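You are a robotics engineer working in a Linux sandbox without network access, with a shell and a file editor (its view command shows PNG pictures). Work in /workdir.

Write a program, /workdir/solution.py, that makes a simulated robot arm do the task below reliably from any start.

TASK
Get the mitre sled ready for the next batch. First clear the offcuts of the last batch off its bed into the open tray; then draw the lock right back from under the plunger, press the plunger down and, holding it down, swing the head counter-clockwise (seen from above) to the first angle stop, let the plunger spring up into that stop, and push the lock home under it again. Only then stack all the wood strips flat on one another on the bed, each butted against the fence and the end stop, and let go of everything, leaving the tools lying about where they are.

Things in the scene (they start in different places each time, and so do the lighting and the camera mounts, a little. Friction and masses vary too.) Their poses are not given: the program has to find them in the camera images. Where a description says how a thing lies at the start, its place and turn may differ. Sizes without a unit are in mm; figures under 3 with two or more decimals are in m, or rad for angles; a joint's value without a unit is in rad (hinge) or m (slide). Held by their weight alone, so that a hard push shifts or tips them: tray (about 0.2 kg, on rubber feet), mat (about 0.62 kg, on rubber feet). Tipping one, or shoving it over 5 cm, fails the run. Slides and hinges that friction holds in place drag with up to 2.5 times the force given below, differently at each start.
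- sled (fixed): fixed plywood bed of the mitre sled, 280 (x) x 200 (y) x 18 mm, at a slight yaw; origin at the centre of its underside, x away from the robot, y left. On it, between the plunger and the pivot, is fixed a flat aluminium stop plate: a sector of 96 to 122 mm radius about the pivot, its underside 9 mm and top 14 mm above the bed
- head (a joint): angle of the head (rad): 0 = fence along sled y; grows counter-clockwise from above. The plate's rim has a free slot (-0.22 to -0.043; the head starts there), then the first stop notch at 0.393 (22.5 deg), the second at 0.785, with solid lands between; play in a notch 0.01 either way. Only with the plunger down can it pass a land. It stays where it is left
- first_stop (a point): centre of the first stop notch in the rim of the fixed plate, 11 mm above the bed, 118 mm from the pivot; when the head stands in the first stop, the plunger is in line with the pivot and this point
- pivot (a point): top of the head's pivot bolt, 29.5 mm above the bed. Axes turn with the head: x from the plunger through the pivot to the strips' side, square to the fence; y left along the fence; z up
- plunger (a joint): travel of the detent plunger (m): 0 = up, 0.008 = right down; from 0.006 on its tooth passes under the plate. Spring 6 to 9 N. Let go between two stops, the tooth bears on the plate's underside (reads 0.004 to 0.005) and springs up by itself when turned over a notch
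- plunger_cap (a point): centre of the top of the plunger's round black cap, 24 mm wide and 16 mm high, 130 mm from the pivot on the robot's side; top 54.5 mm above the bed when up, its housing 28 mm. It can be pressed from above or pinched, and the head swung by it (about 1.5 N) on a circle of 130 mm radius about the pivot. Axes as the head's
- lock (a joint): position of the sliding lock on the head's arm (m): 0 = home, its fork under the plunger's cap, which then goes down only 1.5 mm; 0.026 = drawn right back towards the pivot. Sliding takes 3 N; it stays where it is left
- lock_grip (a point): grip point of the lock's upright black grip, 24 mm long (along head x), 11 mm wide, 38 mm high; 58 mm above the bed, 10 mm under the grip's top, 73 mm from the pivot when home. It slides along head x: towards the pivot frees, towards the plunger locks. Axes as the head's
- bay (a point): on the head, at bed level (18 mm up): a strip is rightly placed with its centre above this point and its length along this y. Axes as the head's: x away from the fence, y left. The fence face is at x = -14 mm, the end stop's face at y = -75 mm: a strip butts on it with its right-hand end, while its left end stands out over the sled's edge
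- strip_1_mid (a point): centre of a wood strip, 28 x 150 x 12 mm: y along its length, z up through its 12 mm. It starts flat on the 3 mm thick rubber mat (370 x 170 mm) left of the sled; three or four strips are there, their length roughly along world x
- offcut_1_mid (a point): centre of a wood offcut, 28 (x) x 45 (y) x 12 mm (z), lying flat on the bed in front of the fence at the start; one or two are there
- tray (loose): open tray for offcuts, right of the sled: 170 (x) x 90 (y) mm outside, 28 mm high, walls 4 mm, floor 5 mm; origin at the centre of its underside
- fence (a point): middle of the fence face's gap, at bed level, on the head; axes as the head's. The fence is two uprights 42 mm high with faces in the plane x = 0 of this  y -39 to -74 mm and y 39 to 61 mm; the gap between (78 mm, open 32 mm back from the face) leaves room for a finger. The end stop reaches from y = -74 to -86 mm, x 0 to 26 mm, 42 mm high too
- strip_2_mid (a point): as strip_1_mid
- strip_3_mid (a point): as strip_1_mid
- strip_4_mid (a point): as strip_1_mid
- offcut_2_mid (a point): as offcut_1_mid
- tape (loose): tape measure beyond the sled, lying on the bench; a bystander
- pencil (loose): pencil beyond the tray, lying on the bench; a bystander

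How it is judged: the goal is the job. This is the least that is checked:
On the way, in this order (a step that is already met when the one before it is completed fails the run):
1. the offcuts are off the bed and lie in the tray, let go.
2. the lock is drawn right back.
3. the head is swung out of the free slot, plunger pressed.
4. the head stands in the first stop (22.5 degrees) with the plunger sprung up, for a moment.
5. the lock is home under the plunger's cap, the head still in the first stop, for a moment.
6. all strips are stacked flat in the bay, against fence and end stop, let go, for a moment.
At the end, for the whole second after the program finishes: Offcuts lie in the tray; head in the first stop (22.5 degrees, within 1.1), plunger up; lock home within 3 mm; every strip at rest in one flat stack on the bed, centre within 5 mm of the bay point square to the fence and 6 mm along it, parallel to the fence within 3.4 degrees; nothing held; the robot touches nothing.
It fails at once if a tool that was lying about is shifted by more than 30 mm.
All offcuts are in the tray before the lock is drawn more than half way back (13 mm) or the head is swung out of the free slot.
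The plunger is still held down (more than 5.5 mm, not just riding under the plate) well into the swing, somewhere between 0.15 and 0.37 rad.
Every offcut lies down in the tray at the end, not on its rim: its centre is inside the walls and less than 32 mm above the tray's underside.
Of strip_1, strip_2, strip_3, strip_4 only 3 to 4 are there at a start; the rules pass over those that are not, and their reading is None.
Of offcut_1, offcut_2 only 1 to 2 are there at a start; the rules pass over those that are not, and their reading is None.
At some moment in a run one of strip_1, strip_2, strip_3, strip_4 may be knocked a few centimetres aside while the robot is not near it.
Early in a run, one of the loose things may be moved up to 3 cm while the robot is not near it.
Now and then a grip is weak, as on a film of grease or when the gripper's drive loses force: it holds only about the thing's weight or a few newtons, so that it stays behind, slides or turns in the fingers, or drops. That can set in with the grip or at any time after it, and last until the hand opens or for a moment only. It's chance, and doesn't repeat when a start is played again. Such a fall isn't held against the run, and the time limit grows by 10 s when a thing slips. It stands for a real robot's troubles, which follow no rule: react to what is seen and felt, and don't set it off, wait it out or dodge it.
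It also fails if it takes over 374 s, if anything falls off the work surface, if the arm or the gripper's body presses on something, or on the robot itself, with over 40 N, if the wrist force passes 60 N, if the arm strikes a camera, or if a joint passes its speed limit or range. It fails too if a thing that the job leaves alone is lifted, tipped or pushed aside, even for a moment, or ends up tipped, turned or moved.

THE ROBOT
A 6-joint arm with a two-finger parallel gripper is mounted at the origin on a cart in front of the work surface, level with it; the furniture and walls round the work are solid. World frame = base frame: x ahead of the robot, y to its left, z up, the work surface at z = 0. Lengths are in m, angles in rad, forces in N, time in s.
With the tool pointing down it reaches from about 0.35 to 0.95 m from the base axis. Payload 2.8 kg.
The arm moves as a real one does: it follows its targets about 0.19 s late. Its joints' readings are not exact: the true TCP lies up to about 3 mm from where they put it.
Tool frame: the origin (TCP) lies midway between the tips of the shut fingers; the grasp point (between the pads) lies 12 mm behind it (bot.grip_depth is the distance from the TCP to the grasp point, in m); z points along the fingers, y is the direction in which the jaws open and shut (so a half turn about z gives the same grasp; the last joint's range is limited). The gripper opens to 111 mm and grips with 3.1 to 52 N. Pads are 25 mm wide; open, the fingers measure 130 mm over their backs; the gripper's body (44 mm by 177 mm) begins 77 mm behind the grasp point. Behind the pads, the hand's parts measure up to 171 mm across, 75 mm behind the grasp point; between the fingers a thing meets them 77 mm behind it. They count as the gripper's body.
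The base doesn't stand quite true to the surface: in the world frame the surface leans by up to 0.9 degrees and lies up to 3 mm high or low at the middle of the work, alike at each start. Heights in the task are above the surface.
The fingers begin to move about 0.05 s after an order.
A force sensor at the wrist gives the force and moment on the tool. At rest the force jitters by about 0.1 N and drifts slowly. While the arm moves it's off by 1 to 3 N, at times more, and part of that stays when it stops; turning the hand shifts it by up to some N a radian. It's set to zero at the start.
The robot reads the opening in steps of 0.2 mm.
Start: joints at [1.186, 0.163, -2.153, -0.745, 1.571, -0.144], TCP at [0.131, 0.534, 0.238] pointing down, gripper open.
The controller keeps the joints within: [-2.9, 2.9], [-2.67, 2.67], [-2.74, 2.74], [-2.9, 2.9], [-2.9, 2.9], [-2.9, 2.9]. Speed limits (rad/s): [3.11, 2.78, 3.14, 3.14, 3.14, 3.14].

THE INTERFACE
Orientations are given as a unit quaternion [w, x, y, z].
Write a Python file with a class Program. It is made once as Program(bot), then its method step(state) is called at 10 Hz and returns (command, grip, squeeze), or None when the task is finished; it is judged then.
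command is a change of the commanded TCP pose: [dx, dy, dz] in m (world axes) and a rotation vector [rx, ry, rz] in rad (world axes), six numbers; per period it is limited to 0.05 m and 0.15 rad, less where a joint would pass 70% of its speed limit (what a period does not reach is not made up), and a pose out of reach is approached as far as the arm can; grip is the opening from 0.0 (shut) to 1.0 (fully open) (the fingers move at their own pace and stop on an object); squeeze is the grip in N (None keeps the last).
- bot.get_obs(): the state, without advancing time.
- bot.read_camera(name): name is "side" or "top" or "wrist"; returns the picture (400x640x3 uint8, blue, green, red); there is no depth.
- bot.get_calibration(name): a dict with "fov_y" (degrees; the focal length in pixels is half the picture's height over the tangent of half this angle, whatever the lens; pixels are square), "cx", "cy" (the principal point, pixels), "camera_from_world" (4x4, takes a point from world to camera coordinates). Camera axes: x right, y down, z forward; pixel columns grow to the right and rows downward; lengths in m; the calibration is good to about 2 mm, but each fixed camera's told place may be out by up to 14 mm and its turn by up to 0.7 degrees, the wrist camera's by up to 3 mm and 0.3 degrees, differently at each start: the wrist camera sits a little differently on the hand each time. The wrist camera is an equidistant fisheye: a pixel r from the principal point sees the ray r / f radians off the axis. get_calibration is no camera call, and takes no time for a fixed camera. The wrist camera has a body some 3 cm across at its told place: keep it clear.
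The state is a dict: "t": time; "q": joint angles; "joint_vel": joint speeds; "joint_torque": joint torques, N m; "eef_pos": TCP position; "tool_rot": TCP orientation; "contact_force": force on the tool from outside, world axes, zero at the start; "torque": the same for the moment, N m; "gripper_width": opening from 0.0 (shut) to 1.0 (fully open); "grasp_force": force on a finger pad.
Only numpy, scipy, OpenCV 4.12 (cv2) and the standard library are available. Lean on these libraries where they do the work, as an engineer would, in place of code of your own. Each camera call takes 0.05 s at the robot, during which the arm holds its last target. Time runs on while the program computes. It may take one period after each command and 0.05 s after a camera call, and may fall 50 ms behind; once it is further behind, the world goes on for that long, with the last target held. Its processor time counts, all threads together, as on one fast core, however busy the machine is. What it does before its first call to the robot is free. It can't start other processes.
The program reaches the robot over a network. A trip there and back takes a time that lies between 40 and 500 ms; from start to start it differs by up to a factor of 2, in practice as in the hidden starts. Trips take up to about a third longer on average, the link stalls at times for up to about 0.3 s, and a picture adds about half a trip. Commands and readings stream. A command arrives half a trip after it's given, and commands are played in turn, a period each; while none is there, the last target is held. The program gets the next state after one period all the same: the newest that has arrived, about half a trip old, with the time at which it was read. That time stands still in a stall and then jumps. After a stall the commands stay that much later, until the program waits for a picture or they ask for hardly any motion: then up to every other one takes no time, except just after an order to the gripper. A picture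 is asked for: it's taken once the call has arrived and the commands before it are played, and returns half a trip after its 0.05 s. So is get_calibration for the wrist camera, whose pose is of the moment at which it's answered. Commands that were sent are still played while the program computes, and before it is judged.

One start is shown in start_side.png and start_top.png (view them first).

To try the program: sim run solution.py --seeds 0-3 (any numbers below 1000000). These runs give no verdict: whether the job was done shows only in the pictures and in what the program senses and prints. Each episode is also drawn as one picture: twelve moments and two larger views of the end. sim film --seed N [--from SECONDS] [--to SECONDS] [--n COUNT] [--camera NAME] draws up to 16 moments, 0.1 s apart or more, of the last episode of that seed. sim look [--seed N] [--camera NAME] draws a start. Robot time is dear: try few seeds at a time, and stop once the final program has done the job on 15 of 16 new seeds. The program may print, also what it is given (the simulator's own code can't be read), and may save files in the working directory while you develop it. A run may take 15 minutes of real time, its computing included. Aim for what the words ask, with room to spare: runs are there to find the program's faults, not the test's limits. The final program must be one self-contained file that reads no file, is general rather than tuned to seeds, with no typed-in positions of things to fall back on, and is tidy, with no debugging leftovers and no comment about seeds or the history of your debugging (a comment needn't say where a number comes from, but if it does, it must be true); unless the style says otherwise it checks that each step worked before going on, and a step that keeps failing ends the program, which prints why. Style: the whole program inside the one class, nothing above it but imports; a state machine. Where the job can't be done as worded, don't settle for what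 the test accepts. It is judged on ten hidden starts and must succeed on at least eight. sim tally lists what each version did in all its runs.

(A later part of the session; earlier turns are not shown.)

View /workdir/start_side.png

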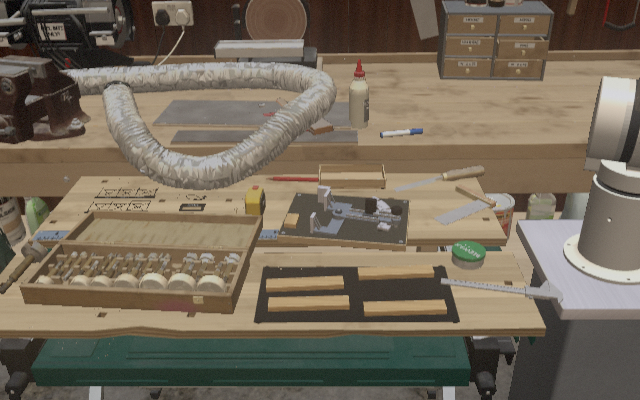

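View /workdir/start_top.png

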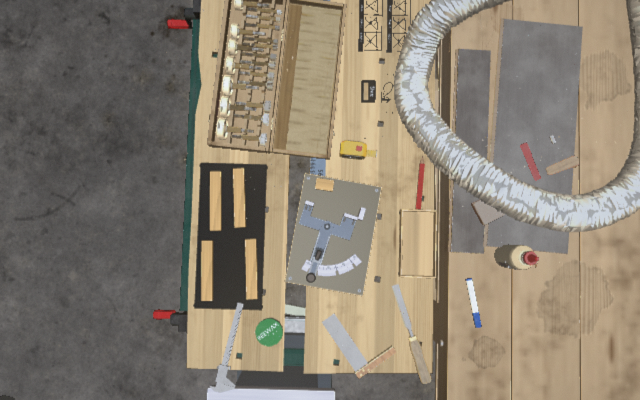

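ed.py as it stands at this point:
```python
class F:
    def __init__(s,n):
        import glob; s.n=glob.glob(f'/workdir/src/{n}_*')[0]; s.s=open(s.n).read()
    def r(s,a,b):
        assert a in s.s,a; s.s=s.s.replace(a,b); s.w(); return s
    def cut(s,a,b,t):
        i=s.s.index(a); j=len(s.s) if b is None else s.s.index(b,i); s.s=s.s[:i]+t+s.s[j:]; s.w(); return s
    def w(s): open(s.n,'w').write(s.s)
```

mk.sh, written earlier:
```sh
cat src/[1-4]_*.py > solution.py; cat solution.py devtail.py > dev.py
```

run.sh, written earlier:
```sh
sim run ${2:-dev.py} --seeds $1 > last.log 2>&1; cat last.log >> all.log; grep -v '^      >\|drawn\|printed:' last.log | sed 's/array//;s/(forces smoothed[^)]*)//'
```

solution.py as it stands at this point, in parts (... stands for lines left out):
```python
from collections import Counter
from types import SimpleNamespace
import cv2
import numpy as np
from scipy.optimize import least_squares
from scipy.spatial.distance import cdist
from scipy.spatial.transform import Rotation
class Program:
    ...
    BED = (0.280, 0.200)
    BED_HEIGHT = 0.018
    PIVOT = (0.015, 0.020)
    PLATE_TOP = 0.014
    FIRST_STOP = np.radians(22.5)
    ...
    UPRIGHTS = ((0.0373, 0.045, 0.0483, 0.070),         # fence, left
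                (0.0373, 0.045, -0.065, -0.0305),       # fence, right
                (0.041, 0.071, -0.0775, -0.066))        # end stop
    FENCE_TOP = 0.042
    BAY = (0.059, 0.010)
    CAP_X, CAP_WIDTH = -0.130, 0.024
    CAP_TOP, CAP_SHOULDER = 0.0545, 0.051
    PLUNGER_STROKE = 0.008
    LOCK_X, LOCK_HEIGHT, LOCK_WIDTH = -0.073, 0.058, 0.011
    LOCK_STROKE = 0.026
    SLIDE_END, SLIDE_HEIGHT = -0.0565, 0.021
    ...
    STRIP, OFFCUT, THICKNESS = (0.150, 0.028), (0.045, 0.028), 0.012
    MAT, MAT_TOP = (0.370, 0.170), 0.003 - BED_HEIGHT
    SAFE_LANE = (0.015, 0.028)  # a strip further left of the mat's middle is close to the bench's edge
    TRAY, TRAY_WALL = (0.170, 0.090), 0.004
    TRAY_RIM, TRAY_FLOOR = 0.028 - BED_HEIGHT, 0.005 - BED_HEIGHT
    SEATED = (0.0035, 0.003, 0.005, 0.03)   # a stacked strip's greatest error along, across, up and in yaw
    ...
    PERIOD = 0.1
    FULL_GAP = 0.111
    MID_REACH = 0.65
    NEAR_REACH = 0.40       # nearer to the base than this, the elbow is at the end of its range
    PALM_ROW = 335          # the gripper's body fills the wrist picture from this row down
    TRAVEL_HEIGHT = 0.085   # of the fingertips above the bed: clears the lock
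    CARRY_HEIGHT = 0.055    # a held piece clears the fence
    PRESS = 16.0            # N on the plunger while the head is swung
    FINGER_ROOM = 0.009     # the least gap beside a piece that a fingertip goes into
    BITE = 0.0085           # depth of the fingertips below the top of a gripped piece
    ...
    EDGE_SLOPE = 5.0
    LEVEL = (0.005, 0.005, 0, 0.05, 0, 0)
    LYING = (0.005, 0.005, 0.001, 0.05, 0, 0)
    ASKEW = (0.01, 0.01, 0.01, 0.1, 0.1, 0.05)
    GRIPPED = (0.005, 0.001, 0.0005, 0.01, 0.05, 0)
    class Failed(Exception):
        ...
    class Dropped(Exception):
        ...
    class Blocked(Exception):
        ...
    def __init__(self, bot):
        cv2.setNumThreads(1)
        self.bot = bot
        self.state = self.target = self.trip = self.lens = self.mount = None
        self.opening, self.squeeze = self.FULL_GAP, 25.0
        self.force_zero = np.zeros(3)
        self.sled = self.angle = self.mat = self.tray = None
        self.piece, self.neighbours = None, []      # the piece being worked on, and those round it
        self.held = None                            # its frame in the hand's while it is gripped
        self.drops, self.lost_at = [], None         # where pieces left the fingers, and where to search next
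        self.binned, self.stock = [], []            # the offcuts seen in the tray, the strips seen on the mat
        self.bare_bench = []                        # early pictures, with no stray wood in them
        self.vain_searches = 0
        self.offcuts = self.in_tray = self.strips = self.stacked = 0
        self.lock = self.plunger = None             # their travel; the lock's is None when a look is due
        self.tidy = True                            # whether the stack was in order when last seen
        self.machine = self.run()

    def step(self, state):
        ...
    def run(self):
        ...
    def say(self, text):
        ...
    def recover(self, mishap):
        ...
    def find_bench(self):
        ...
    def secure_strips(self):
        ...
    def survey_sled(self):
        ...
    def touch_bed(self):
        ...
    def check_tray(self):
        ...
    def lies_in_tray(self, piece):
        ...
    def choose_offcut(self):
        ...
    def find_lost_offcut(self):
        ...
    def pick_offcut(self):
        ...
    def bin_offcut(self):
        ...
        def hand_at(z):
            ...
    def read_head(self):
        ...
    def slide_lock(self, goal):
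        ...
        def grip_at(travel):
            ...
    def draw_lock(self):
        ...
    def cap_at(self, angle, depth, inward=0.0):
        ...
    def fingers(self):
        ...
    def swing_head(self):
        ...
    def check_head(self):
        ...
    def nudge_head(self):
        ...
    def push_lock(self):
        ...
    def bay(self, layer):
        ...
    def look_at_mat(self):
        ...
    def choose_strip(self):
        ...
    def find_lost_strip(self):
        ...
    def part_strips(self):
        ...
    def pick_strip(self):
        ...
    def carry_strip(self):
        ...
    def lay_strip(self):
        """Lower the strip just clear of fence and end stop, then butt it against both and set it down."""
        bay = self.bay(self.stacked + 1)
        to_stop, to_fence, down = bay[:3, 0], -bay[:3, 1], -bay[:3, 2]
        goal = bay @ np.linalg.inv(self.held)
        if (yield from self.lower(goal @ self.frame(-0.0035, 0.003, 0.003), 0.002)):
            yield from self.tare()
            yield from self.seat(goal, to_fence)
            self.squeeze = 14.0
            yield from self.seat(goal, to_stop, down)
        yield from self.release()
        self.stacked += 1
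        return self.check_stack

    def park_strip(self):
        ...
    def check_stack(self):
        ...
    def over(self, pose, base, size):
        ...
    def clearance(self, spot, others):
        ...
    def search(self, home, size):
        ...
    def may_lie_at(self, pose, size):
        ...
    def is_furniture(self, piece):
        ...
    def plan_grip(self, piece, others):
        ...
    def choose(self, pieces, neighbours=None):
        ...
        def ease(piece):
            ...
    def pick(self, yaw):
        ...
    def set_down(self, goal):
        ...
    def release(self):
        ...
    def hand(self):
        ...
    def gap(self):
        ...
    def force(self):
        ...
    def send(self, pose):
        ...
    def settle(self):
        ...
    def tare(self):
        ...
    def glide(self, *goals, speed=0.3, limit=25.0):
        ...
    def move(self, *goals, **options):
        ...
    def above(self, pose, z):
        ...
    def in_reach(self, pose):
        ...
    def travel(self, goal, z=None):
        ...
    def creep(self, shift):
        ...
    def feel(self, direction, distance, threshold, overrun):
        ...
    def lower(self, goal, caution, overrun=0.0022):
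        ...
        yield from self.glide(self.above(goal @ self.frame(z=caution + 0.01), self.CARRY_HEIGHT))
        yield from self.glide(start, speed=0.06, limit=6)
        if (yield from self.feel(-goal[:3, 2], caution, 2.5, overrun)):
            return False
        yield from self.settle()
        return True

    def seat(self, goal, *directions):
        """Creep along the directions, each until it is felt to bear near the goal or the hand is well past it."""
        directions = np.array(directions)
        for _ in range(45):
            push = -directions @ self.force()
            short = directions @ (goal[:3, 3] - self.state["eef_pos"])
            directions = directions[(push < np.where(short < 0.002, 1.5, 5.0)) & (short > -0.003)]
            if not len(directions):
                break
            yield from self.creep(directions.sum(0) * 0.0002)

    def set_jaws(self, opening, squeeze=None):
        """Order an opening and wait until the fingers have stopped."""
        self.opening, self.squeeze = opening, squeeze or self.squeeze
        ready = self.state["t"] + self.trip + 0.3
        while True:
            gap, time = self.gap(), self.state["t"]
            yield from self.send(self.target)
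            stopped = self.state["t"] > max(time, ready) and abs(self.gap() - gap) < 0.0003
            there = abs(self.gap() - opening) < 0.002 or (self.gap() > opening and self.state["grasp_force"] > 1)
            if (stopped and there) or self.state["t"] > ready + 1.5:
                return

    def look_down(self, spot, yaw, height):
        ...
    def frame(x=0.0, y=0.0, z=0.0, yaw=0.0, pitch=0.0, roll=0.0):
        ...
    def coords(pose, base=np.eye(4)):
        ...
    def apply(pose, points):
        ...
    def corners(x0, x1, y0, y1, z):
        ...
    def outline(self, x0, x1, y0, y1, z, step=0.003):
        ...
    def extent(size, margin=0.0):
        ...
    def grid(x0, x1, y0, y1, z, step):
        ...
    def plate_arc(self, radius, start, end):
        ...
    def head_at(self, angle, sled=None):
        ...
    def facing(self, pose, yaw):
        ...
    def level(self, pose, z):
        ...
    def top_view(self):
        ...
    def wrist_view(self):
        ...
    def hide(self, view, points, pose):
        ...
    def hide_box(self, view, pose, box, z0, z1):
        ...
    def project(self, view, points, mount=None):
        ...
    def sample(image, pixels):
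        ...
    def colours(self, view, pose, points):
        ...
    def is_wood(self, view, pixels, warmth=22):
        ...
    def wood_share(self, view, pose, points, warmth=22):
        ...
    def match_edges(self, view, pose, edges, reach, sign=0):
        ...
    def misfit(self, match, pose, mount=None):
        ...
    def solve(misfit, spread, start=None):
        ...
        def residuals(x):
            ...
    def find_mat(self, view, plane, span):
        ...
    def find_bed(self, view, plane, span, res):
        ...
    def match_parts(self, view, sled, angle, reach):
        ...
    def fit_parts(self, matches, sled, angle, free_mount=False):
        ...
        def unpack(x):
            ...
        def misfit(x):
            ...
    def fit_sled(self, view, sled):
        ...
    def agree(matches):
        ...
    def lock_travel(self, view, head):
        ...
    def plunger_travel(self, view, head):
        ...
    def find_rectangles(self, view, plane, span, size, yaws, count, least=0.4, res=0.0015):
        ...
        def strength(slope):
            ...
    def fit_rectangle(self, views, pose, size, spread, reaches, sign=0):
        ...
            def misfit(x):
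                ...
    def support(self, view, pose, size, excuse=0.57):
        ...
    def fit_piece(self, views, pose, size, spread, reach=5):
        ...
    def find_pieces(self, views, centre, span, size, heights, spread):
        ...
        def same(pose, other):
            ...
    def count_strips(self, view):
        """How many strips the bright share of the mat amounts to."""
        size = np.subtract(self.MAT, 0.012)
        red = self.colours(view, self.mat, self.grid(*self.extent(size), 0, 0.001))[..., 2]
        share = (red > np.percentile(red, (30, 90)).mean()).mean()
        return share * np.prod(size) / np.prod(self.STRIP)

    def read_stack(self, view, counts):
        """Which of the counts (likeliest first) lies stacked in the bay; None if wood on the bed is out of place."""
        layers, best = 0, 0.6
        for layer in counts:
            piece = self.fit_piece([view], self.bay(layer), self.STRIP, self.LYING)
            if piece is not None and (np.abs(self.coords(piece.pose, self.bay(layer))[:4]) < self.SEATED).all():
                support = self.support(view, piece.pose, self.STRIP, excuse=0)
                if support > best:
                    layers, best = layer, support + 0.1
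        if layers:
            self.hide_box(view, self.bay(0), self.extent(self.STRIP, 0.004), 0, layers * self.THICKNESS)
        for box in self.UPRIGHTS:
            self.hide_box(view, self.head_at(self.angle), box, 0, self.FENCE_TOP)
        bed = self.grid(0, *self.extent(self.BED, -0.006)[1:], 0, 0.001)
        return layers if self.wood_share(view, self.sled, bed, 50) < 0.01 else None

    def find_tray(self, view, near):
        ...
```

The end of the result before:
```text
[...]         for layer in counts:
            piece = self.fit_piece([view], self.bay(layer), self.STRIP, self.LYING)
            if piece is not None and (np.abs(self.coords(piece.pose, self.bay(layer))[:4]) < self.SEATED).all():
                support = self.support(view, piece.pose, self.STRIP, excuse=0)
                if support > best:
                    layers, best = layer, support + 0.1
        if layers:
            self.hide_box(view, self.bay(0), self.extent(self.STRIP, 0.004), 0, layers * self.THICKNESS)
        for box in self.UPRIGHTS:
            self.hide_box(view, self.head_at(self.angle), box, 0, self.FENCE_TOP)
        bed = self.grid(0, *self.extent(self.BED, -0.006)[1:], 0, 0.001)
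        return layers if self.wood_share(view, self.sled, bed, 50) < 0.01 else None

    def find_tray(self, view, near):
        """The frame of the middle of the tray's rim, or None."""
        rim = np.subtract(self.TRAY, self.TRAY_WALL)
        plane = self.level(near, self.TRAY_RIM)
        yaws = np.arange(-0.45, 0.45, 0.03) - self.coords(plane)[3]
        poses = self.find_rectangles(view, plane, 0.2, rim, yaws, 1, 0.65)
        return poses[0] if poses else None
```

```bash
cd /workdir && sed -n 222,342p src/2_states.py; cat devtail.py droptail.py
```

```text
        taken = np.array([self.coords(piece.pose, self.tray)[0] for piece in self.binned])
        slot = max(np.arange(-0.045, 0.05, 0.005), key=lambda x: np.abs(taken - x).min(initial=0.048))
        if len(taken) < self.in_tray:
            slot = 0.01

        def hand_at(z):
            spot = self.tray @ self.frame(slot, 0.003, 0, np.pi / 2)
            return self.level(spot, z + self.THICKNESS) @ np.linalg.inv(self.held)

        yield from self.travel(hand_at(self.CARRY_HEIGHT), self.CARRY_HEIGHT)
        view = self.wrist_view()
        self.hide_box(view, view.hand @ self.held, self.extent(self.piece.size, 0.003), -self.THICKNESS, 0)
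        tray = self.find_tray(view, self.tray)
        if tray is not None:
            self.tray = tray
        yield from self.set_down(hand_at(self.TRAY_FLOOR))
        self.in_tray += 1
        return self.check_tray

    # ------------------------------------------------------------------ states: the head

    def read_head(self):
        """Look at the head, and note its angle and the travel of lock and plunger."""
        head = self.head_at(self.angle)
        for height in (0.10, 0.12, 0.14):
            view = yield from self.look_down(head @ self.frame(0.025), self.coords(head)[3], height)
            sled, angle = self.fit_sled(view, self.sled)
            if sled is not None:
                head = self.head_at(angle, sled)
                self.angle, self.lock, self.plunger = angle, self.lock_travel(view, head), self.plunger_travel(view, head)
                self.say(f"head at {np.degrees(angle):.2f} degrees, lock at {self.lock * 1000:.1f} mm, "
                         f"plunger at {self.plunger * 1000:.1f} mm")
                return
        raise self.Failed("the head is not seen")

    def slide_lock(self, goal):
        """Grip the lock and slide it until it meets its end at the given travel. True if it is seen there.

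        In contact the joints lose some millimetres when they reverse, so the hand runs in the way it will push.
        """
        if self.lock is None:
            yield from self.read_head()
        head = self.head_at(self.angle)
        start, self.lock = self.lock, None
        way = 1 if goal else -1

        def grip_at(travel):
            return head @ self.frame(self.LOCK_X + travel, 0, self.LOCK_HEIGHT - self.bot.grip_depth)

        self.opening = self.LOCK_WIDTH + 0.02
        run_in = grip_at(start - way * 0.008)
        yield from self.glide(self.above(run_in, self.TRAVEL_HEIGHT), run_in)
        yield from self.move(grip_at(start), speed=0.015)
        yield from self.tare()
        yield from self.set_jaws(0.0, 14.0)
        yield from self.glide(grip_at(goal), speed=0.025, limit=35)
        yield from self.feel(way * head[:3, 0], 0.009, 11.0, 0.0018)
        yield from self.set_jaws(self.LOCK_WIDTH + 0.02)
        yield from self.read_head()
        return abs(self.lock - goal) < 0.0016

    def draw_lock(self):
        return self.swing_head if (yield from self.slide_lock(self.LOCK_STROKE)) else self.draw_lock

    def cap_at(self, angle, depth, inward=0.0):
        return self.head_at(angle) @ self.frame(self.CAP_X + inward, 0, self.CAP_TOP - depth)

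    def fingers(self):
        """The head's angle at which the cap would be under the fingertips, and their height."""
        x, y, z = self.coords(self.hand(), self.head_at(0))[:3]
        return SimpleNamespace(angle=np.arctan2(-y, -x), height=z)

    def swing_head(self):
        """Press the plunger right down with the shut fingers, swing the head to the stop by it, and let it up."""
        if self.lock is None:
            yield from self.read_head()
        up, way, self.lock = self.sled[:3, 2], np.sign(self.FIRST_STOP - self.angle), None
        self.opening, self.squeeze = 0.0, 25.0
        run_in = self.cap_at(self.angle - 0.06 * way, -0.007)
        yield from self.glide(self.above(run_in, self.TRAVEL_HEIGHT), run_in)
        yield from self.move(self.cap_at(self.angle, -0.004), speed=0.015)
        yield from self.tare()
        yield from self.glide(self.cap_at(self.angle, self.PLUNGER_STROKE), speed=0.015)
        if not (yield from self.feel(-up, 0.006, 11.0, 0.0008)):
            self.say("the plunger is not felt to go right down")
            return self.swing_head
        yield from self.settle()
        pressed = self.fingers()
        if pressed.height > self.CAP_TOP - 0.005:
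            self.say("the lock still holds the plunger up")
            return self.draw_lock

        # Keep up the pressure and yield along the arm; then make up what the fingers have fallen short.
        angle, depth, inward = self.angle, self.CAP_TOP - self.coords(self.target, self.sled)[2], 0.0
        deepest = depth + 0.003
        for _ in range(3):
            rest = self.FIRST_STOP - self.angle - (self.fingers().angle - pressed.angle)
            if way * rest < 0.002:
                break
            for angle in np.linspace(angle, angle + 0.98 * rest, 3 + int(abs(rest) / 0.01))[1:]:
                depth = min(deepest, depth + np.clip(1.3e-5 * (self.PRESS - self.force() @ up), -4e-5, 1.2e-4))
                inward += np.clip(1e-5 * self.force() @ self.target[:3, 0], -1e-4, 1e-4)
                yield from self.send(self.cap_at(angle, depth, inward))
                if np.linalg.norm(self.force()) > 42:
                    raise self.Blocked
            yield from self.settle()
        yield from self.glide(self.cap_at(angle, -0.004, inward), speed=0.025)
        self.angle = self.FIRST_STOP
        return self.check_head

    def check_head(self):
        yield from self.read_head()
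        error = abs(self.angle - self.FIRST_STOP)
        if self.plunger < 0.002 and error < 0.017:
            return self.push_lock
        return self.nudge_head if error < 0.04 else self.swing_head

    def nudge_head(self):
        """The tooth has caught on the notch's edge: ease the cap sideways, so that it springs in."""
        way, angle, self.lock = np.sign(self.FIRST_STOP - self.angle), self.angle, None
        slack = 0.005

import pickle, os
Base=Program
class Program(Base):
    def __init__(s,bot):
        super().__init__(bot); s.L=[]; s.V=[]; s.tag=''; s.id=None
        np.set_printoptions(precision=1,suppress=True,linewidth=170)
    def where(s):
        g=s.machine;n=[]
        while g is not None and hasattr(g,'gi_code'): n.append(g.gi_code.co_name); g=g.gi_yieldfrom
        return '/'.join(n[1:-1])
    def top_view(s):
        v=super().top_view()
        if s.id is None: s.id=int(v.image.sum())%100000; print('ID',s.id,'trip',round(s.trip,2)); s.m0=s.mount.copy(); pickle.dump((v.image.astype('u1'),v.lens),open(f'd/top_{s.id}.pkl','wb')); s.f=open(f'd/r_{s.id}.pkl','wb')
        return v
    def wrist_view(s):
        import sys
        v=super().wrist_view(); f=sys._getframe(1); n=[]
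        while f.f_code.co_name!='run': n.append(f.f_code.co_name); f=f.f_back
        s.V.append(dict(t=s.state['t'],tag='/'.join(n[::-1]),image=cv2.imencode('.png',v.image.round().astype('u1'))[1],clear=cv2.imencode('.png',v.clear.astype('u1'))[1],hand=v.hand,lens=v.lens,**{k:(None if getattr(s,k) is None else np.copy(getattr(s,k))) for k in('mount','sled','angle','mat','tray','held','stacked')}))
        return v
    def fit_piece(s,views,pose,size,spread,*a,**k):
        import sys
        r=super().fit_piece(views,pose,size,spread,*a,**k); n=sys._getframe(1).f_code.co_name
        if VERB and n in('pick','carry_strip','read_stack','read_hand') and (n!='read_stack' or r and r.support>.78 and abs(s.coords(r.pose,pose)[2])<.006): print('    ',round(s.state['t'],1),n,r and (s.coords(r.pose,pose)*1e3,round(float(r.height)*1e3,1),round(float(r.support),2)))
        return r
    def step(s,st):
        r=None
        try:
            s.hook(st)
            r=super().step(st); w=s.where()
            s.L.append((st,s.target.copy(),w,s.force().copy()))
            if w.split('/')[0]!=s.tag:
                if s.tag=='touch_bed': print('   sled',s.coords(s.sled)*1e3,round(s.angle,3),'mount',s.coords(np.linalg.inv(s.mount)@s.m0)*1e3)
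                s.tag=w.split('/')[0]
                if VERB>1: print('  >',round(st['t'],1),s.tag)
            return r
        finally:
            if s.id is not None: pickle.dump((s.V,s.L),s.f); s.f.flush(); s.V=[]; s.L=[]
    def count_strips(s,v):
        r=super().count_strips(v); print('   count',round(r,2)); return r
    def hook(s,st): pass
VERB=2
Dev=Program
class Program(Dev):
    def step(s,st):
        r=super().step(st)
        if not hasattr(s,'plan') and s.id is not None:
            g=np.random.default_rng(s.id+SALT); s.plan={'bin_offcut':int(g.integers(3,14)),'carry_strip':int(g.integers(4,22))}; s.n={}; s.after=int(g.integers(0,3))
        if r is not None and s.tag in getattr(s,'plan',{}) and (s.tag=='bin_offcut' or s.stacked>=s.after):
            k=s.n[s.tag]=s.n.get(s.tag,0)+1
            if 0<=k-s.plan[s.tag]<2:
                if k==s.plan[s.tag]: print('  INJECT',s.tag,k,round(st['t'],1))
                r=(r[0],.031/.111,r[2])
        return r
VERB=1;SALT=0
```

```bash
cd /workdir && python3 - <<'E'
from ed import F
F(1).r("SAFE_LANE = (0.015, 0.028)","SAFE_LANE = (0.010, 0.020)")
f=F(2)
f.r('''        if square:
            self.held[0, 3] = self.coords(piece.pose, view.hand)[0]
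        self.hide_box(view, view.hand @ self.held, self.extent(self.STRIP, 0.004), -self.THICKNESS, 0)
        if square and self.read_stack(view, [self.stacked]) != self.stacked:
            self.say("the stack is out of order")
            self.tidy = False
            return self.park_strip
''','''        if square:
            self.held[0, 3] = self.coords(piece.pose, view.hand)[0]
            self.hide_box(view, view.hand @ self.held, self.extent(self.STRIP, 0.004), -self.THICKNESS, 0)
            # A strip that was out of place may have been counted as the top layer.
            counts = [self.stacked] if self.tidy or not self.stacked else [self.stacked, self.stacked - 1]
            layers = self.read_stack(view, counts)
            self.tidy = layers in counts
            if not self.tidy:
                self.say("the stack is out of order")
                return self.park_strip
            self.stacked = layers
''')
f.r('''        bay = self.bay(0)
        view = yield from self.look_down(bay @ self.frame(-0.11, 0.008), self.coords(bay)[3] + np.pi / 2, 0.13)
        layers = self.read_stack(view, range(self.stacked, 0, -1))
''','''        bay = self.bay(0)
        yaw = self.coords(bay)[3]
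        view = yield from self.look_down(bay @ self.frame(-0.11, 0.008), yaw + np.pi / 2, 0.13)
        layers = self.read_stack(view, range(self.stacked, 0, -1))
        if self.stacked and layers != self.stacked:
            # From there the top strip's far end can merge with the bright end stop: look from that end too.
            view = yield from self.look_down(bay @ self.frame(0.06, 0.004), yaw, 0.11)
            if self.read_stack(view, [self.stacked]) == self.stacked:
                layers = self.stacked
''')
E
sh mk.sh; cat off.py t12.py
```

```text
from u import *
import time
from types import SimpleNamespace as NS
exec(open('solution.py').read())
def hand(s):
    T=np.eye(4);T[:3,:3]=R.from_quat(s.state['tool_rot'],scalar_first=True).as_matrix()*[1,-1,-1];T[:3,3]=s.state['eef_pos'];return T
Program.hand=hand;Program.gap=lambda s:s.state['gripper_width']*.111
p=Program(None)
def mk(im,st):
    p.bot=NS(read_camera=lambda n:im,get_obs=lambda:st);return p.wrist_view()
def draw(im,v,pose,size,col=(0,0,255),k=1):
    for u in p.project(v,p.apply(pose,p.outline(*p.extent(size),0)[:,:3])): cv2.circle(im,tuple(np.round((u+.5)*k-.5).astype(int).tolist()),k//2,col,-1)
def use(d):
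    for k in('mount','sled','mat','tray','held','lens'): setattr(p,k,d[k])
    p.angle=None if d['angle'] is None else float(d['angle'])
    return NS(image=d['image'].astype('f4'),clear=d['clear'].astype('f4'),hand=d['hand'],lens=d['lens'])
def load(id):
    f=open(f'd/r_{id}.pkl','rb');V=[];L=[]
    while 1:
        try: v,l=pickle.load(f);V+=v;L+=l
        except Exception: break
    for v in V:
        if v['image'].ndim<3: v['image']=cv2.imdecode(v['image'],1);v['clear']=cv2.imdecode(v['clear'],0)
    return V,L
from off import *
import sys
for id in sys.argv[1:]:
  V,L=load(id)
  for d in V:
    k=int(d['stacked'])
    if ('check_stack' in d['tag'] or 'carry' in d['tag'] and id=='10160') and k:
        v=use(d);q=p.fit_piece([v],p.bay(k),p.STRIP,p.LYING);a=q and (p.coords(q.pose,p.bay(k))[:4]*1e3).round(1)
        s,an=p.fit_sled(v,p.sled);b=c=None
        if s is not None:
            p.sled=s;p.angle=an;q2=p.fit_piece([v],p.bay(k),p.STRIP,p.LYING);b=q2 and (p.coords(q2.pose,p.bay(k))[:4]*1e3).round(1)
        print(id,round(d['t']),d['tag'][:5],k,a,q and round(q.support,2),'| local',b,an and round(np.degrees(an),2))
```

```bash
cd /workdir && sed 's/if self.stacked and layers != self.stacked:/if self.stacked:/; s/if self.read_stack(view, \[self.stacked\]) == self.stacked:/if print("  SECOND", layers, self.read_stack(view,[self.stacked]), self.read_stack(view,[self.stacked+1])) or self.read_stack(view, [self.stacked]) == self.stacked:/' dev.py > sec.py && sh run.sh 8,13 sec.py
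```

```text
seed 8: ran (227.03 s, 10.32 s of it while the program computed)
  peaks : {'wrist_N': 29.44, 'joint_speed': 0.4}
    ID 68424 trip 0.2
       count 4.27
       sled [ 549.2 -136.4   17.7  124.     5.1   -5.7] -0.171 mount [ 1.6  0.4  1.3  0.7 -2.1  1.2]
         38.5 pick (([ 0.1, -0. ,  0.2,  0.7,  0. ,  0. ]), 12.1, 1.0)
    [ 62.0 s] head at -10.03 degrees, lock at 1.3 mm, plunger at -0.2 mm
    [ 70.0 s] head at -10.30 degrees, lock at 25.5 mm, plunger at -1.0 mm
    [ 85.0 s] head at 23.03 degrees, lock at 26.0 mm, plunger at 4.3 mm
    [ 93.5 s] head at 22.37 degrees, lock at 26.0 mm, plunger at 0.3 mm
    [101.3 s] head at 22.39 degrees, lock at -0.7 mm, plunger at 0.3 mm
         106.9 pick (([ 0.9,  1.1,  3.6, -0.4,  0. ,  0. ]), 1.3, 1.0)
         116.1 carry_strip (([-0.1,  0.6, -0.2, -3. ,  5.7,  0. ]), 63.3, 0.91)
         128.5 read_stack (([-0.2, -0.6,  1.1,  1.8,  0. , -0. ]), 13.1, 1.0)
         131.6 read_stack (([-0.6,  0.2,  3. ,  3.1,  0. ,  0. ]), 15.0, 1.0)
      SECOND 1 1 0
    [131.6 s] 1 of 4 strips stacked
         136.8 pick (([-0.2,  1.4,  1.7,  0. ,  0. ,  0. ]), 1.0, 1.0)
         145.6 carry_strip (([-0.7,  0.6, -0.2, -3.7,  9.3,  0. ]), 63.3, 0.91)
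         145.6 read_stack (([-1.6,  0.2,  0. ,  3.1,  0. , -0. ]), 12.0, 0.91)
         156.6 read_stack (([-1. , -0.6,  1.2,  2.9,  0. ,  0. ]), 25.2, 1.0)
         159.7 read_stack (([-1.4,  0.2,  0.9,  1.4,  0. ,  0. ]), 24.9, 1.0)
      SECOND 2 2 0
    [159.7 s] 2 of 4 strips stacked
         164.9 pick (([-1. ,  0.4,  1.1,  4.4,  0. ,  0. ]), 0.8, 1.0)
    [171.1 s] pick_strip: The piece has left the fingers.
         174.6 read_stack (([-0.9, -0.8,  1.3,  1.7,  0. ,  0. ]), 25.3, 1.0)
         177.5 read_stack (([-1.3,  0.3,  1.2,  1.8,  0. , -0. ]), 25.2, 1.0)
      SECOND 2 2 0
    [177.5 s] 2 of 4 strips stacked
         182.9 pick (([-0.3,  0.4,  2.6,  3.7,  0. , -0. ]), 1.7, 1.0)
         192.1 carry_strip (([-0.3,  0.6, -0.2, -3.9,  8.5, -0. ]), 63.4, 0.91)
         192.1 read_stack (([-2. ,  0.1, -0.1,  2.6,  0. ,  0. ]), 23.9, 0.91)
         204.3 read_stack (([-0.5,  0.1,  2.7,  2.8,  0. ,  0. ]), 38.7, 1.0)
         207.4 read_stack (([-1.2,  0.2,  2.3,  5.6,  0. ,  0. ]), 38.3, 1.0)
      SECOND 3 3 0
    [207.4 s] 3 of 4 strips stacked
    [224.5 s] giving up in find_lost_strip: 3 of 4 strips are stacked, and no other is to be found
seed 13: stopped at 394.01 s: out of time (394.01 s, 8.29 s of it while the program computed)
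  peaks : {'wrist_N': 29.56, 'joint_speed': 0.41}
    ID 10160 trip 0.37
       count 4.25
       sled [ 553.4 -165.1   17.7 -191.4    8.    -6.1] -0.189 mount [0.6 2.7 1.1 0.  0.9 1.4]
         42.3 pick (([-0.1,  0.2, -0.4,  1.7,  0. ,  0. ]), 11.7, 1.0)
         67.6 pick (([-0.7,  0.3, -0.2, 11.7,  0. ,  0. ]), 12.0, 1.0)
    [ 94.7 s] head at -11.09 degrees, lock at -0.5 mm, plunger at -0.5 mm
    [103.5 s] head at -11.06 degrees, lock at 25.8 mm, plunger at -0.2 mm
    [121.0 s] head at 22.13 degrees, lock at 26.3 mm, plunger at 3.5 mm
    [130.5 s] head at 22.52 degrees, lock at 26.0 mm, plunger at -1.0 mm
    [139.3 s] head at 22.30 degrees, lock at -0.5 mm, plunger at -0.2 mm
         145.3 pick (([0.2, 1.1, 2.2, 1.1, 0. , 0. ]), -0.7, 1.0)
         155.7 carry_strip (([-0.4,  0.1, -0.1, -2.7, -1.5, -0. ]), 63.5, 0.91)
         169.6 read_stack (([ 0. , -0.2,  1.8, -1. ,  0. , -0. ]), 13.8, 1.0)
         172.8 read_stack (([-0.7,  0.2,  2. ,  3.5,  0. , -0. ]), 14.0, 1.0)
      SECOND 1 1 0
    [172.8 s] 1 of 4 strips stacked
         178.8 pick (([-0.8,  0.5,  0.6,  1.1,  0. ,  0. ]), -0.1, 1.0)
         189.5 carry_strip (([-0.3,  0.1, -0.1, -1.1, -3.1, -0. ]), 63.4, 0.91)
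         189.5 read_stack (([-1.7, -0.2, -0.1,  3.7,  0. , -0. ]), 11.9, 0.91)
         203.0 read_stack (([ 0. ,  0.2,  3. ,  0. ,  0. , -0. ]), 27.0, 1.0)
         206.4 read_stack (([-0.5,  0.3,  0.9,  0.6,  0. ,  0. ]), 24.9, 1.0)
      SECOND 2 2 0
    [206.4 s] 2 of 4 strips stacked
    [209.3 s] a strip lies too close to another: pushing it out
         227.1 pick (([-0.2,  1.5, -0.1,  0.4,  0. ,  0. ]), 1.1, 1.0)
         249.9 pick (([0.3, 1. , 2. , 1.9, 0. , 0. ]), -0.4, 1.0)
         260.4 carry_strip (([-0.4,  0.1, -0.1, -1.7, -0.2,  0. ]), 63.4, 0.91)
         260.4 read_stack (([-2.2, -0.2, -0.1,  2.9,  0. ,  0. ]), 23.9, 0.91)
         274.4 read_stack (([-2.7, -0.1,  3. ,  0.6,  0. ,  0. ]), 39.0, 1.0)
         277.7 read_stack (([-1.2,  0.3,  5.5,  3.6,  0. , -0. ]), 41.5, 1.0)
         277.7 read_stack (([ 1.5,  0.3, -0.8,  3.3,  0. , -0. ]), 47.2, 0.9)
      SECOND 3 None 4
    [277.7 s] 3 of 4 strips stacked
         283.8 pick (([-1.3,  1.2,  0.5,  4.7,  0. ,  0. ]), -1.7, 1.0)
    [291.3 s] pick_strip: The piece has left the fingers.
         295.2 read_stack (([-2.4, -0.1,  2.7,  0.1,  0. , -0. ]), 38.7, 1.0)
         298.5 read_stack (([-1.1,  0.3,  5.5,  2.9,  0. ,  0. ]), 41.5, 1.0)
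         298.5 read_stack (([ 1.6,  0.3, -0.8,  2.3,  0. ,  0. ]), 47.2, 0.9)
      SECOND 3 None 4
    [298.5 s] 3 of 4 strips stacked
         304.5 pick (([-1.1,  1.1,  0.4, -0.6,  0. , -0. ]), -0.3, 1.0)
         315.1 carry_strip (([ 0.1,  0.1, -0. , -3.6, -2. ,  0. ]), 63.5, 0.91)
         315.1 read_stack (([-3.8, -0.3, -0.1,  3. ,  0. , -0. ]), 35.9, 0.91)
    [315.1 s] the stack is out of order
         327.9 read_stack (([-2. , -0.3,  1.7,  0.6,  0. , -0. ]), 37.7, 1.0)
         331.2 read_stack (([-1.2,  0.3,  5.6,  3.4,  0. , -0. ]), 41.6, 1.0)
         331.2 read_stack (([ 1.5,  0.3, -0.8,  2.8,  0. , -0. ]), 47.2, 0.9)
      SECOND 3 None 4
    [331.2 s] 3 of 4 strips stacked
         336.9 pick (([-0.6,  1. ,  2.3, -0.2,  0. ,  0. ]), -1.0, 1.0)
         347.6 carry_strip (([ 0. ,  0. , -0. , -3. , -2.6,  0. ]), 63.5, 0.91)
         347.6 read_stack (([-3.8, -0.3, -0.1,  3. ,  0. ,  0. ]), 35.9, 0.91)
    [347.6 s] the stack is out of order
         359.5 read_stack (([-2. , -0.3,  1.7,  0.6,  0. , -0. ]), 37.7, 1.0)
         362.8 read_stack (([-1.1,  0.3,  5.6,  3.5,  0. , -0. ]), 41.6, 1.0)
         362.8 read_stack (([ 1.5,  0.3, -0.8,  2.7,  0. , -0. ]), 47.2, 0.9)
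      SECOND 3 None 4
    [362.8 s] 3 of 4 strips stacked
         368.6 pick (([ 0.1,  1. ,  2.5, -0. ,  0. ,  0. ]), -0.6, 1.0)
         379.1 carry_strip (([-0.4,  0.1, -0.1, -3.5, -3.7,  0. ]), 63.5, 0.91)
         379.1 read_stack (([-3.8, -0.3, -0.1,  3. ,  0. , -0. ]), 35.9, 0.91)
    [379.1 s] the stack is out of order
         390.7 read_stack (([-2.1, -0.3,  1.8,  0.7,  0. , -0. ]), 37.8, 1.0)
2 run
```

```bash
cd /workdir && cat lg.py sv.py; python3 lg.py 10160 261:271:2:-1.37; python3 sv.py 10160 260.4 274.4 277.7 315.1; python3 t9.py 2>&1 | tail -20; cat t9.py
```

View /workdir/d/m.png

```text
from off import *
import sys
np.set_printoptions(precision=1,floatmode='fixed')
V,L=load(sys.argv[1])
S=V[-1]['sled']@p.frame(.015,.02)
for rng in sys.argv[2:]:
  a,b,*k=map(float,rng.split(':'))
  B=S@p.frame(yaw=k[1] if len(k)>1 else 0)
  for st,tg,w,F in [l for l in L if a<=l[0]['t']<=b][::int(k[0]) if k else 1]:
    p.state=st;print('%.1f'%st['t'],p.coords(tg,B)[:3]*1e3,p.coords(p.hand(),B)[:3]*1e3,'F',F@B[:3,:3],'g %.1f %.1f'%(p.gap()*1e3,st['grasp_force']),w.split('/')[-1])
  print()
from off import *
import sys
V,L=load(sys.argv[1])
if len(sys.argv)==2: print([(i,round(v['t']),v['tag']) for i,v in enumerate(V)]);sys.exit()
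o=[]
for a in sys.argv[2:]:
  for v in ([min(V,key=lambda v:abs(v['t']-float(a)))] if a[0].isdigit() else [v for v in V if a in v['tag']]):
    im=v['image'].copy();cv2.drawContours(im,cv2.findContours(v['clear'],cv2.RETR_LIST,1)[0],-1,(255,0,0));cv2.putText(im,'%.0f %s'%(v['t'],v['tag']),(5,390),0,.6,(0,255,0),2);o.append(im)
while len(o)%3:o.append(o[0]*0)
cv2.imwrite('d/m.png',np.vstack([np.hstack(o[i:i+3]) for i in range(0,len(o),3)]))
261.1 [-24.4  58.5  53.4] [-29.1 100.1  54.7] F [0.2 0.4 1.3] g 27.6 25.0 glide
261.2 [-24.4  58.5  44.0] [-27.8  81.1  50.8] F [ 0.3 -0.0 -0.1] g 27.6 25.0 glide
261.4 [-24.4  58.5  34.7] [-25.4  66.4  54.4] F [-0.1  0.2  0.6] g 27.6 25.0 glide
261.7 [-24.4  58.5  32.8] [-24.3  60.5  55.4] F [0.8 0.4 0.5] g 27.6 25.0 creep
261.9 [-24.4  58.5  32.2] [-24.4  60.1  46.6] F [ 0.9 -0.3  0.5] g 27.6 25.0 creep
262.1 [-24.4  58.5  31.7] [-25.0  58.2  34.7] F [ 0.7  0.8 -0.3] g 27.6 25.0 creep
262.2 [-24.4  58.5  31.1] [-25.0  58.3  33.5] F [-0.0  0.4 -0.3] g 27.6 25.0 creep
262.4 [-24.4  58.5  31.1] [-24.8  58.7  33.4] F [ 0.2 -0.1  0.2] g 27.6 25.0 settle
262.6 [-24.4  58.5  31.1] [-24.7  58.5  32.3] F [ 0.5 -0.1 -0.2] g 27.6 25.0 settle
262.8 [-24.4  58.5  31.1] [-24.2  58.3  31.8] F [ 0.0  0.6 -0.0] g 27.6 25.0 settle
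263.0 [-24.4  58.5  31.1] [-24.2  58.3  31.6] F [ 0.1  0.1 -0.1] g 27.6 25.0 settle
263.3 [-24.3  58.1  31.1] [-24.2  58.4  31.7] F [-0.1  0.1  0.2] g 27.6 25.0 creep
263.4 [-24.2  57.7  31.1] [-24.2  58.3  31.6] F [-0.3 -0.1 -0.0] g 27.6 25.0 creep
263.7 [-24.1  57.3  31.1] [-24.1  58.4  31.6] F [-0.1  0.1  0.2] g 27.6 25.0 creep
263.9 [-24.1  56.9  31.1] [-24.2  58.4  31.6] F [-0.1 -0.2 -0.4] g 27.6 25.0 creep
264.0 [-24.0  56.5  31.1] [-24.2  58.2  31.6] F [0.6 0.0 0.5] g 27.6 25.0 creep
264.2 [-23.9  56.1  31.1] [-24.6  57.1  30.9] F [-0.1 -0.4  0.1] g 27.6 25.0 creep
264.4 [-23.8  55.7  31.1] [-24.8  56.9  30.9] F [-0.2 -0.2  0.1] g 27.6 25.0 creep
264.6 [-23.8  55.3  31.1] [-25.0  56.3  30.4] F [-0.2 -0.2 -0.1] g 27.6 25.0 creep
264.8 [-23.7  54.9  31.1] [-25.1  56.1  30.4] F [-0.2  0.2 -0.2] g 27.6 25.0 creep
265.0 [-23.6  54.5  31.1] [-25.3  55.4  30.0] F [-0.2  0.0 -0.3] g 27.6 25.0 creep
265.2 [-23.5  54.2  31.1] [-24.5  55.5  31.2] F [-0.8  0.8 -0.1] g 27.6 25.0 creep
265.5 [-23.3  54.0  30.9] [-24.1  55.5  32.1] F [-1.1  4.1 -1.2] g 27.6 25.0 creep
265.6 [-22.9  54.1  30.5] [-24.0  55.5  32.2] F [-1.6  7.3 -1.9] g 27.6 25.0 creep
265.9 [-22.5  54.1  30.1] [-24.1  55.5  32.5] F [-1.6  8.9 -2.1] g 27.9 14.0 creep
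266.0 [-22.1  54.2  29.7] [-24.1  55.5  32.6] F [-1.9  9.3 -2.5] g 27.9 14.0 creep
266.2 [-21.7  54.3  29.3] [-23.7  55.6  32.8] F [-2.8  7.0  0.1] g 27.9 14.0 creep
266.4 [-21.3  54.4  28.9] [-23.3  55.6  32.8] F [-2.8  7.6 -0.1] g 27.9 14.0 creep
266.6 [-20.9  54.4  28.5] [-22.9  55.7  33.0] F [-2.6  7.6 -0.0] g 27.9 14.0 creep
266.9 [-20.5  54.5  28.1] [-22.5  55.8  33.1] F [-2.8  7.6 -0.1] g 27.9 14.0 creep
267.0 [-20.2  54.6  27.7] [-22.3  55.9  33.3] F [-3.0  8.0 -0.2] g 27.9 14.0 creep
267.2 [-19.8  54.7  27.3] [-21.8  55.9  33.5] F [-2.7  8.2 -0.1] g 27.9 14.0 creep
267.4 [-19.4  54.7  26.9] [-21.5  56.0  33.6] F [-2.8  8.5 -0.5] g 27.9 14.0 creep
267.6 [-19.0  54.8  26.5] [-21.0  56.1  33.8] F [-2.9  8.6 -0.4] g 27.9 14.0 creep
267.9 [-19.0  54.8  26.1] [-20.6  56.2  33.9] F [-3.1  8.5  0.2] g 27.9 14.0 creep
268.0 [-19.0  54.8  25.7] [-20.4  56.2  33.6] F [-2.5 10.2  1.6] g 27.9 14.0 creep
268.2 [-19.0  54.8  25.3] [-20.3  56.2  33.0] F [-2.9 12.5  1.8] g 27.9 14.0 creep
268.4 [-19.0  54.8  24.9] [-20.2  56.3  32.7] F [-2.9 12.8  1.8] g 27.9 14.0 creep
268.6 [-19.0  54.8  24.5] [-20.2  56.3  32.2] F [-2.6 13.4  1.7] g 27.9 14.0 creep
268.8 [-19.0  54.8  24.1] [-20.3  56.2  31.9] F [-2.8 13.7  1.5] g 27.9 14.0 creep
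269.1 [-19.0  54.8  23.7] [-20.2  56.2  31.4] F [-2.8 14.0  1.4] g 27.9 14.0 creep
269.2 [-19.0  54.8  23.3] [-20.3  56.2  31.0] F [-2.8 14.4  1.8] g 27.9 14.0 creep
269.4 [-19.0  54.8  22.9] [-20.3  56.2  30.6] F [-3.1 14.2  1.8] g 27.9 14.0 creep
269.6 [-19.0  54.8  22.5] [-20.4  56.3  30.3] F [-3.2 14.9  1.8] g 27.9 14.0 creep
269.8 [-19.0  54.8  22.3] [-20.4  56.3  29.9] F [-3.1 14.4  1.6] g 27.9 14.0 set_jaws
270.0 [-19.0  54.8  22.3] [-20.4  56.3  29.5] F [-3.2 15.0  1.4] g 27.9 14.0 set_jaws
270.2 [-19.0  54.8  22.3] [-20.4  56.2  29.1] F [-2.4 13.1  1.9] g 28.1 6.3 set_jaws
270.5 [-19.0  54.8  22.3] [-19.6  54.7  26.2] F [0.1 0.0 0.3] g 41.3 0.0 set_jaws
270.6 [-19.0  54.8  26.9] [-19.8  53.7  23.5] F [-0.3 -0.4  0.2] g 41.8 0.0 glide
270.9 [-19.0  54.8  53.6] [-19.1  55.3  23.6] F [-0.2  0.1  0.6] g 41.8 0.0 glide

from off import *
import sys
for id in sys.argv[1:]:
  V,L=load(id);v0=use(V[0]);use(V[-1]);m=p.mount;mat=p.find_mat(v0,p.level(p.frame(.53,.12),-.015),.27)
  for d in V[:2]+[d for d in V if 'choose_strip' in d['tag']][:1]:
    v=use(d);use(V[-1]);p.mat=mat
    P=[q for q in p.find_pieces([v],mat,.28,p.STRIP,[-.003],p.LYING)]
    print(id,round(d['t']),sorted([(*(p.coords(q.pose,mat)[:2]*1e3).round().astype(int).tolist(),round(float(np.tan(p.coords(q.pose,mat)[3])),2),round(float(q.pose[2,3])*1e3)) for q in P]))
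```

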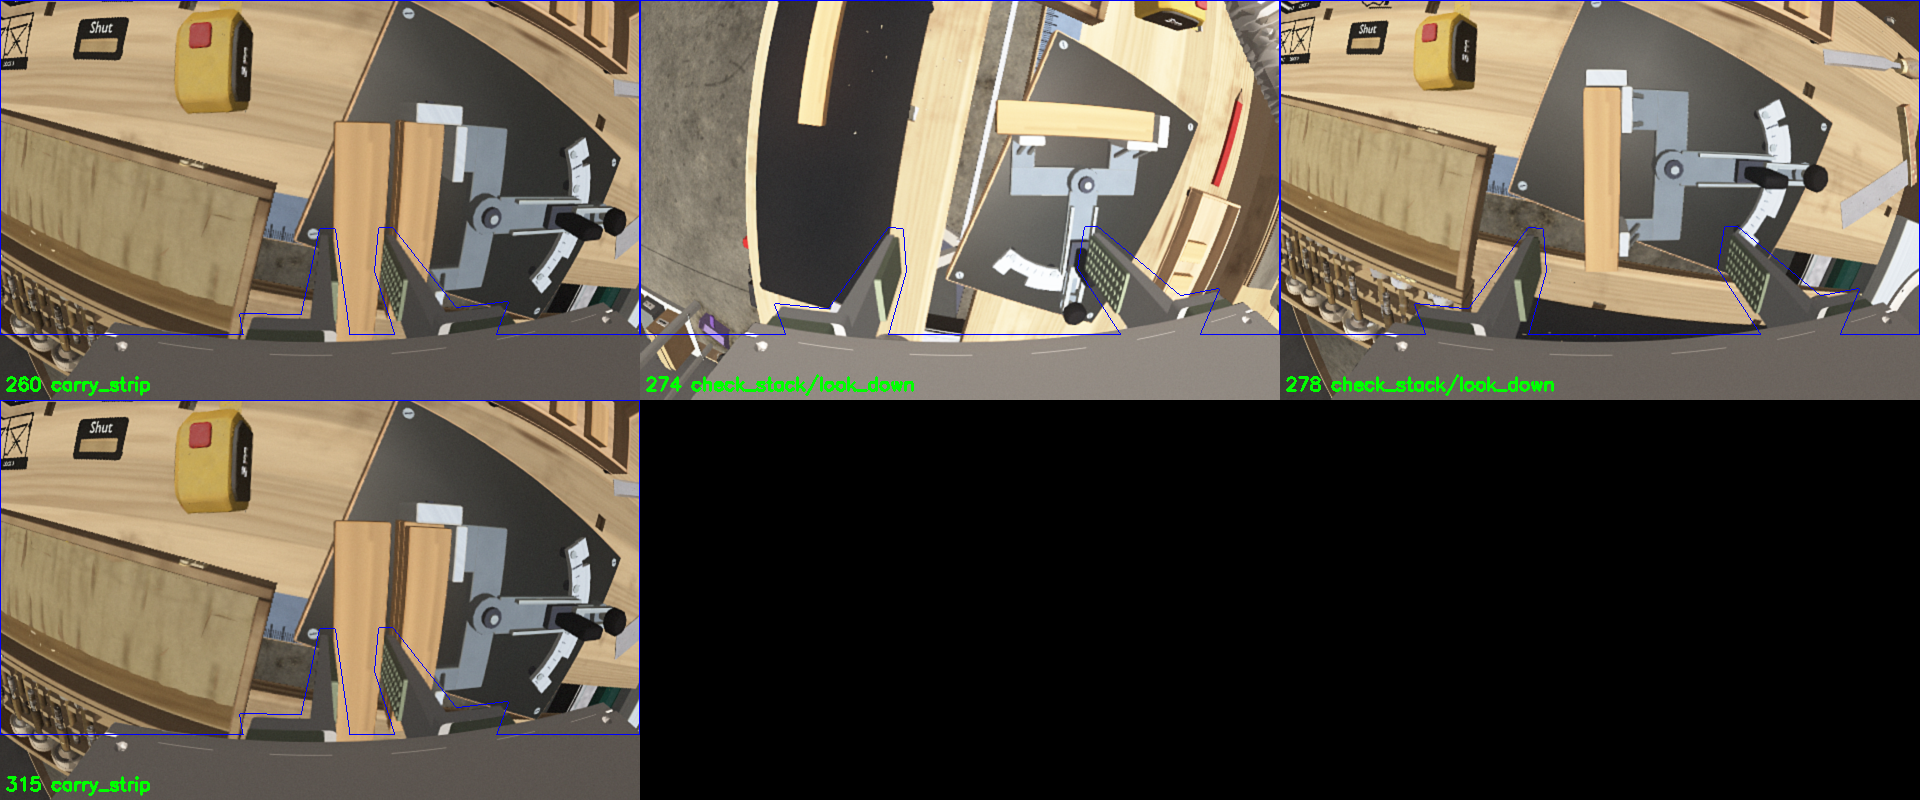

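```bash
cd /workdir && python3 - <<'E'
from ed import F
F(3).cut('    def seat(','    def set_jaws','''    def seat(self, goal, *directions):
        """Creep along the directions until each is felt to bear near the goal, or the hand is well past it.

        Rubbing on one face must not pass for bearing on another, so the push on those reached is kept light.
        """
        directions = np.array(directions)
        bears = np.zeros(len(directions), bool)
        for _ in range(55):
            push = -directions @ self.force()
            rubbing = 0.5 * np.linalg.norm(np.cross(directions, self.force()), axis=1)
            short = directions @ (goal[:3, 3] - self.state["eef_pos"])
            bears |= (push > rubbing + np.where(short < 0.002, 1.2, 5.0)) | (short < -0.003)
            if bears.all():
                break
            yield from self.creep(np.where(bears, np.maximum(2.2e-5 * (3.0 - push), -0.0002), 0.0002) @ directions)

''')
f=F(2)
f.r("self.seat(goal, to_stop, down)","self.seat(goal, to_fence, to_stop, down)")
f.r("if self.stacked and layers != self.stacked:","if self.stacked and layers is None:")
f.r('''            layers = self.read_stack(view, counts)
            self.tidy = layers in counts
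            if not self.tidy:
                self.say("the stack is out of order")
                return self.park_strip
            self.stacked = layers
''','''            layers = self.read_stack(view, counts, slack=0.002)
            if layers in counts:
                self.stacked, self.tidy = layers, True
            elif not self.tidy or self.doubted != self.stacked:
                self.say("the stack seems out of order")
                self.doubted, self.tidy = self.stacked, False
                return self.park_strip
''')
F(1).r('''        self.machine = self.run()''','''        self.doubted = None                         # the stack's count when a glance last called for a proper look
        self.machine = self.run()''')
F(4).r('''    def read_stack(self, view, counts):
        """Which of the counts (likeliest first) lies stacked in the bay; None if wood on the bed is out of place."""
        layers, best = 0, 0.6
''','''    def read_stack(self, view, counts, slack=0.0):
        """Which of the counts (likeliest first) lies stacked in the bay; None if wood on the bed is out of place.

        slack widens the limit along the fence, for a picture that shows only one end of the stack.
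        """
        limits = np.add(self.SEATED, (slack, 0, 0, 0))
        layers, best = 0, 0.6
''').r("self.bay(layer))[:4]) < self.SEATED).all()","self.bay(layer))[:4]) < limits).all()")
E
sh mk.sh; python3 t9.py 68424 10160; sim film --seed 8 --from 8 --to 23 --n 16 --camera top; sh run.sh 13,3
```

```text
68424 5 [(-97, 40, 0.14, 15), (-79, -30, 0.05, 14), (90, -22, -0.12, 15), (91, 45, -0.01, 17)]
68424 16 [(-99, 15, 0.03, 14), (-79, -30, 0.05, 14), (90, -22, -0.12, 15)]
68424 104 [(-100, 15, 0.04, 14), (-79, -30, 0.05, 14), (90, -22, -0.11, 15)]
10160 6 [(-93, -54, -0.06, 16), (-84, 52, 0.03, 16), (87, -42, 0.09, 15), (93, 40, -0.06, 15)]
10160 17 [(-93, -54, -0.06, 16), (-85, 5, -0.0, 15), (88, -42, 0.09, 15), (94, 6, -0.0, 16)]
10160 142 [(-93, -55, -0.06, 15), (-85, 5, 0.0, 16), (92, -15, 0.02, 16), (95, 15, 0.01, 17)]
picture: /workdir/pics/part_5_8.png
seed 13: stopped at 146.82 s: the program stopped with an error, or used up its computing time (146.82 s, 3.05 s of it while the program computed)
  peaks : {'wrist_N': 31.55, 'joint_speed': 0.41}
    Traceback (most recent call last):
      File "/workdir/dev.py", line 1215, in step
        r=super().step(st); w=s.where()
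      File "/workdir/dev.py", line 97, in step
        return next(self.machine, None)
      File "/workdir/dev.py", line 134, in run
        current = yield from current()
                  ^^^^^^^^^^^^^^^^^^^^
      File "/workdir/dev.py", line 505, in carry_strip
        layers = self.read_stack(view, counts, slack=0.002)
    TypeError: Program.read_stack() got an unexpected keyword argument 'slack'
    ID 10160 trip 0.37
       count 4.25
       sled [ 553.4 -165.1   17.6 -191.4    8.1   -6.2] -0.189 mount [0.6 2.6 1.1 0.1 0.9 1.5]
         42.3 pick (([-0.2,  0.2, -0.8,  4.7,  0. , -0. ]), 11.3, 1.0)
         67.5 pick (([-0.5,  0.2, -0.6,  9.1,  0. ,  0. ]), 11.4, 1.0)
    [ 94.6 s] head at -11.10 degrees, lock at -0.2 mm, plunger at -1.7 mm
    [103.5 s] head at -11.10 degrees, lock at 25.8 mm, plunger at 0.0 mm
    [121.3 s] head at 22.30 degrees, lock at 25.5 mm, plunger at -0.5 mm
    [130.1 s] head at 22.41 degrees, lock at -0.7 mm, plunger at -0.5 mm
         136.0 pick (([0.3, 1.2, 2.5, 0.6, 0. , 0. ]), -0.6, 1.0)
         146.7 carry_strip (([-0.4,  0.1, -0.1, -1.8, -5.3, -0. ]), 63.4, 0.91)
seed 3: stopped at 118.32 s: the program stopped with an error, or used up its computing time (118.32 s, 3.55 s of it while the program computed)
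  peaks : {'wrist_N': 25.82, 'joint_speed': 0.4}
    Traceback (most recent call last):
      File "/workdir/dev.py", line 1215, in step
        r=super().step(st); w=s.where()
      File "/workdir/dev.py", line 97, in step
        return next(self.machine, None)
      File "/workdir/dev.py", line 134, in run
        current = yield from current()
                  ^^^^^^^^^^^^^^^^^^^^
      File "/workdir/dev.py", line 505, in carry_strip
        layers = self.read_stack(view, counts, slack=0.002)
    TypeError: Program.read_stack() got an unexpected keyword argument 'slack'
    ID 29456 trip 0.29
       count 3.24
       sled [ 531.2 -169.5   17.9  132.5    7.7   -4.2] -0.104 mount [ 0.8  0.9  1.3  1.3 -2.1 -1.3]
         36.0 pick (([ -0.6,   0.1,  -0.7, -12.3,   0. ,   0. ]), 11.3, 1.0)
    [ 60.9 s] head at -6.16 degrees, lock at 0.3 mm, plunger at -0.7 mm
    [ 69.4 s] head at -6.18 degrees, lock at 25.5 mm, plunger at -1.0 mm
    [ 85.1 s] head at 22.66 degrees, lock at 25.5 mm, plunger at 4.0 mm
    [ 93.5 s] head at 22.54 degrees, lock at 25.8 mm, plunger at 0.8 mm
    [102.1 s] head at 22.45 degrees, lock at -0.7 mm, plunger at 0.5 mm
         108.2 pick (([-0. ,  0.8,  2.4, -2.9,  0. , -0. ]), 1.1, 1.0)
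         118.2 carry_strip (([ 0.1,  0.1, -0.2, -3.2,  5.2, -0. ]), 63.3, 0.91)
2 run
Traceback (most recent call last):
  File "<stdin>", line 36, in <module>
  File "/workdir/ed.py", line 5, in r
    assert a in s.s,a; s.s=s.s.replace(a,b); s.w(); return s
           ^^^^^^^^
AssertionError:         self.machine = self.run()
```

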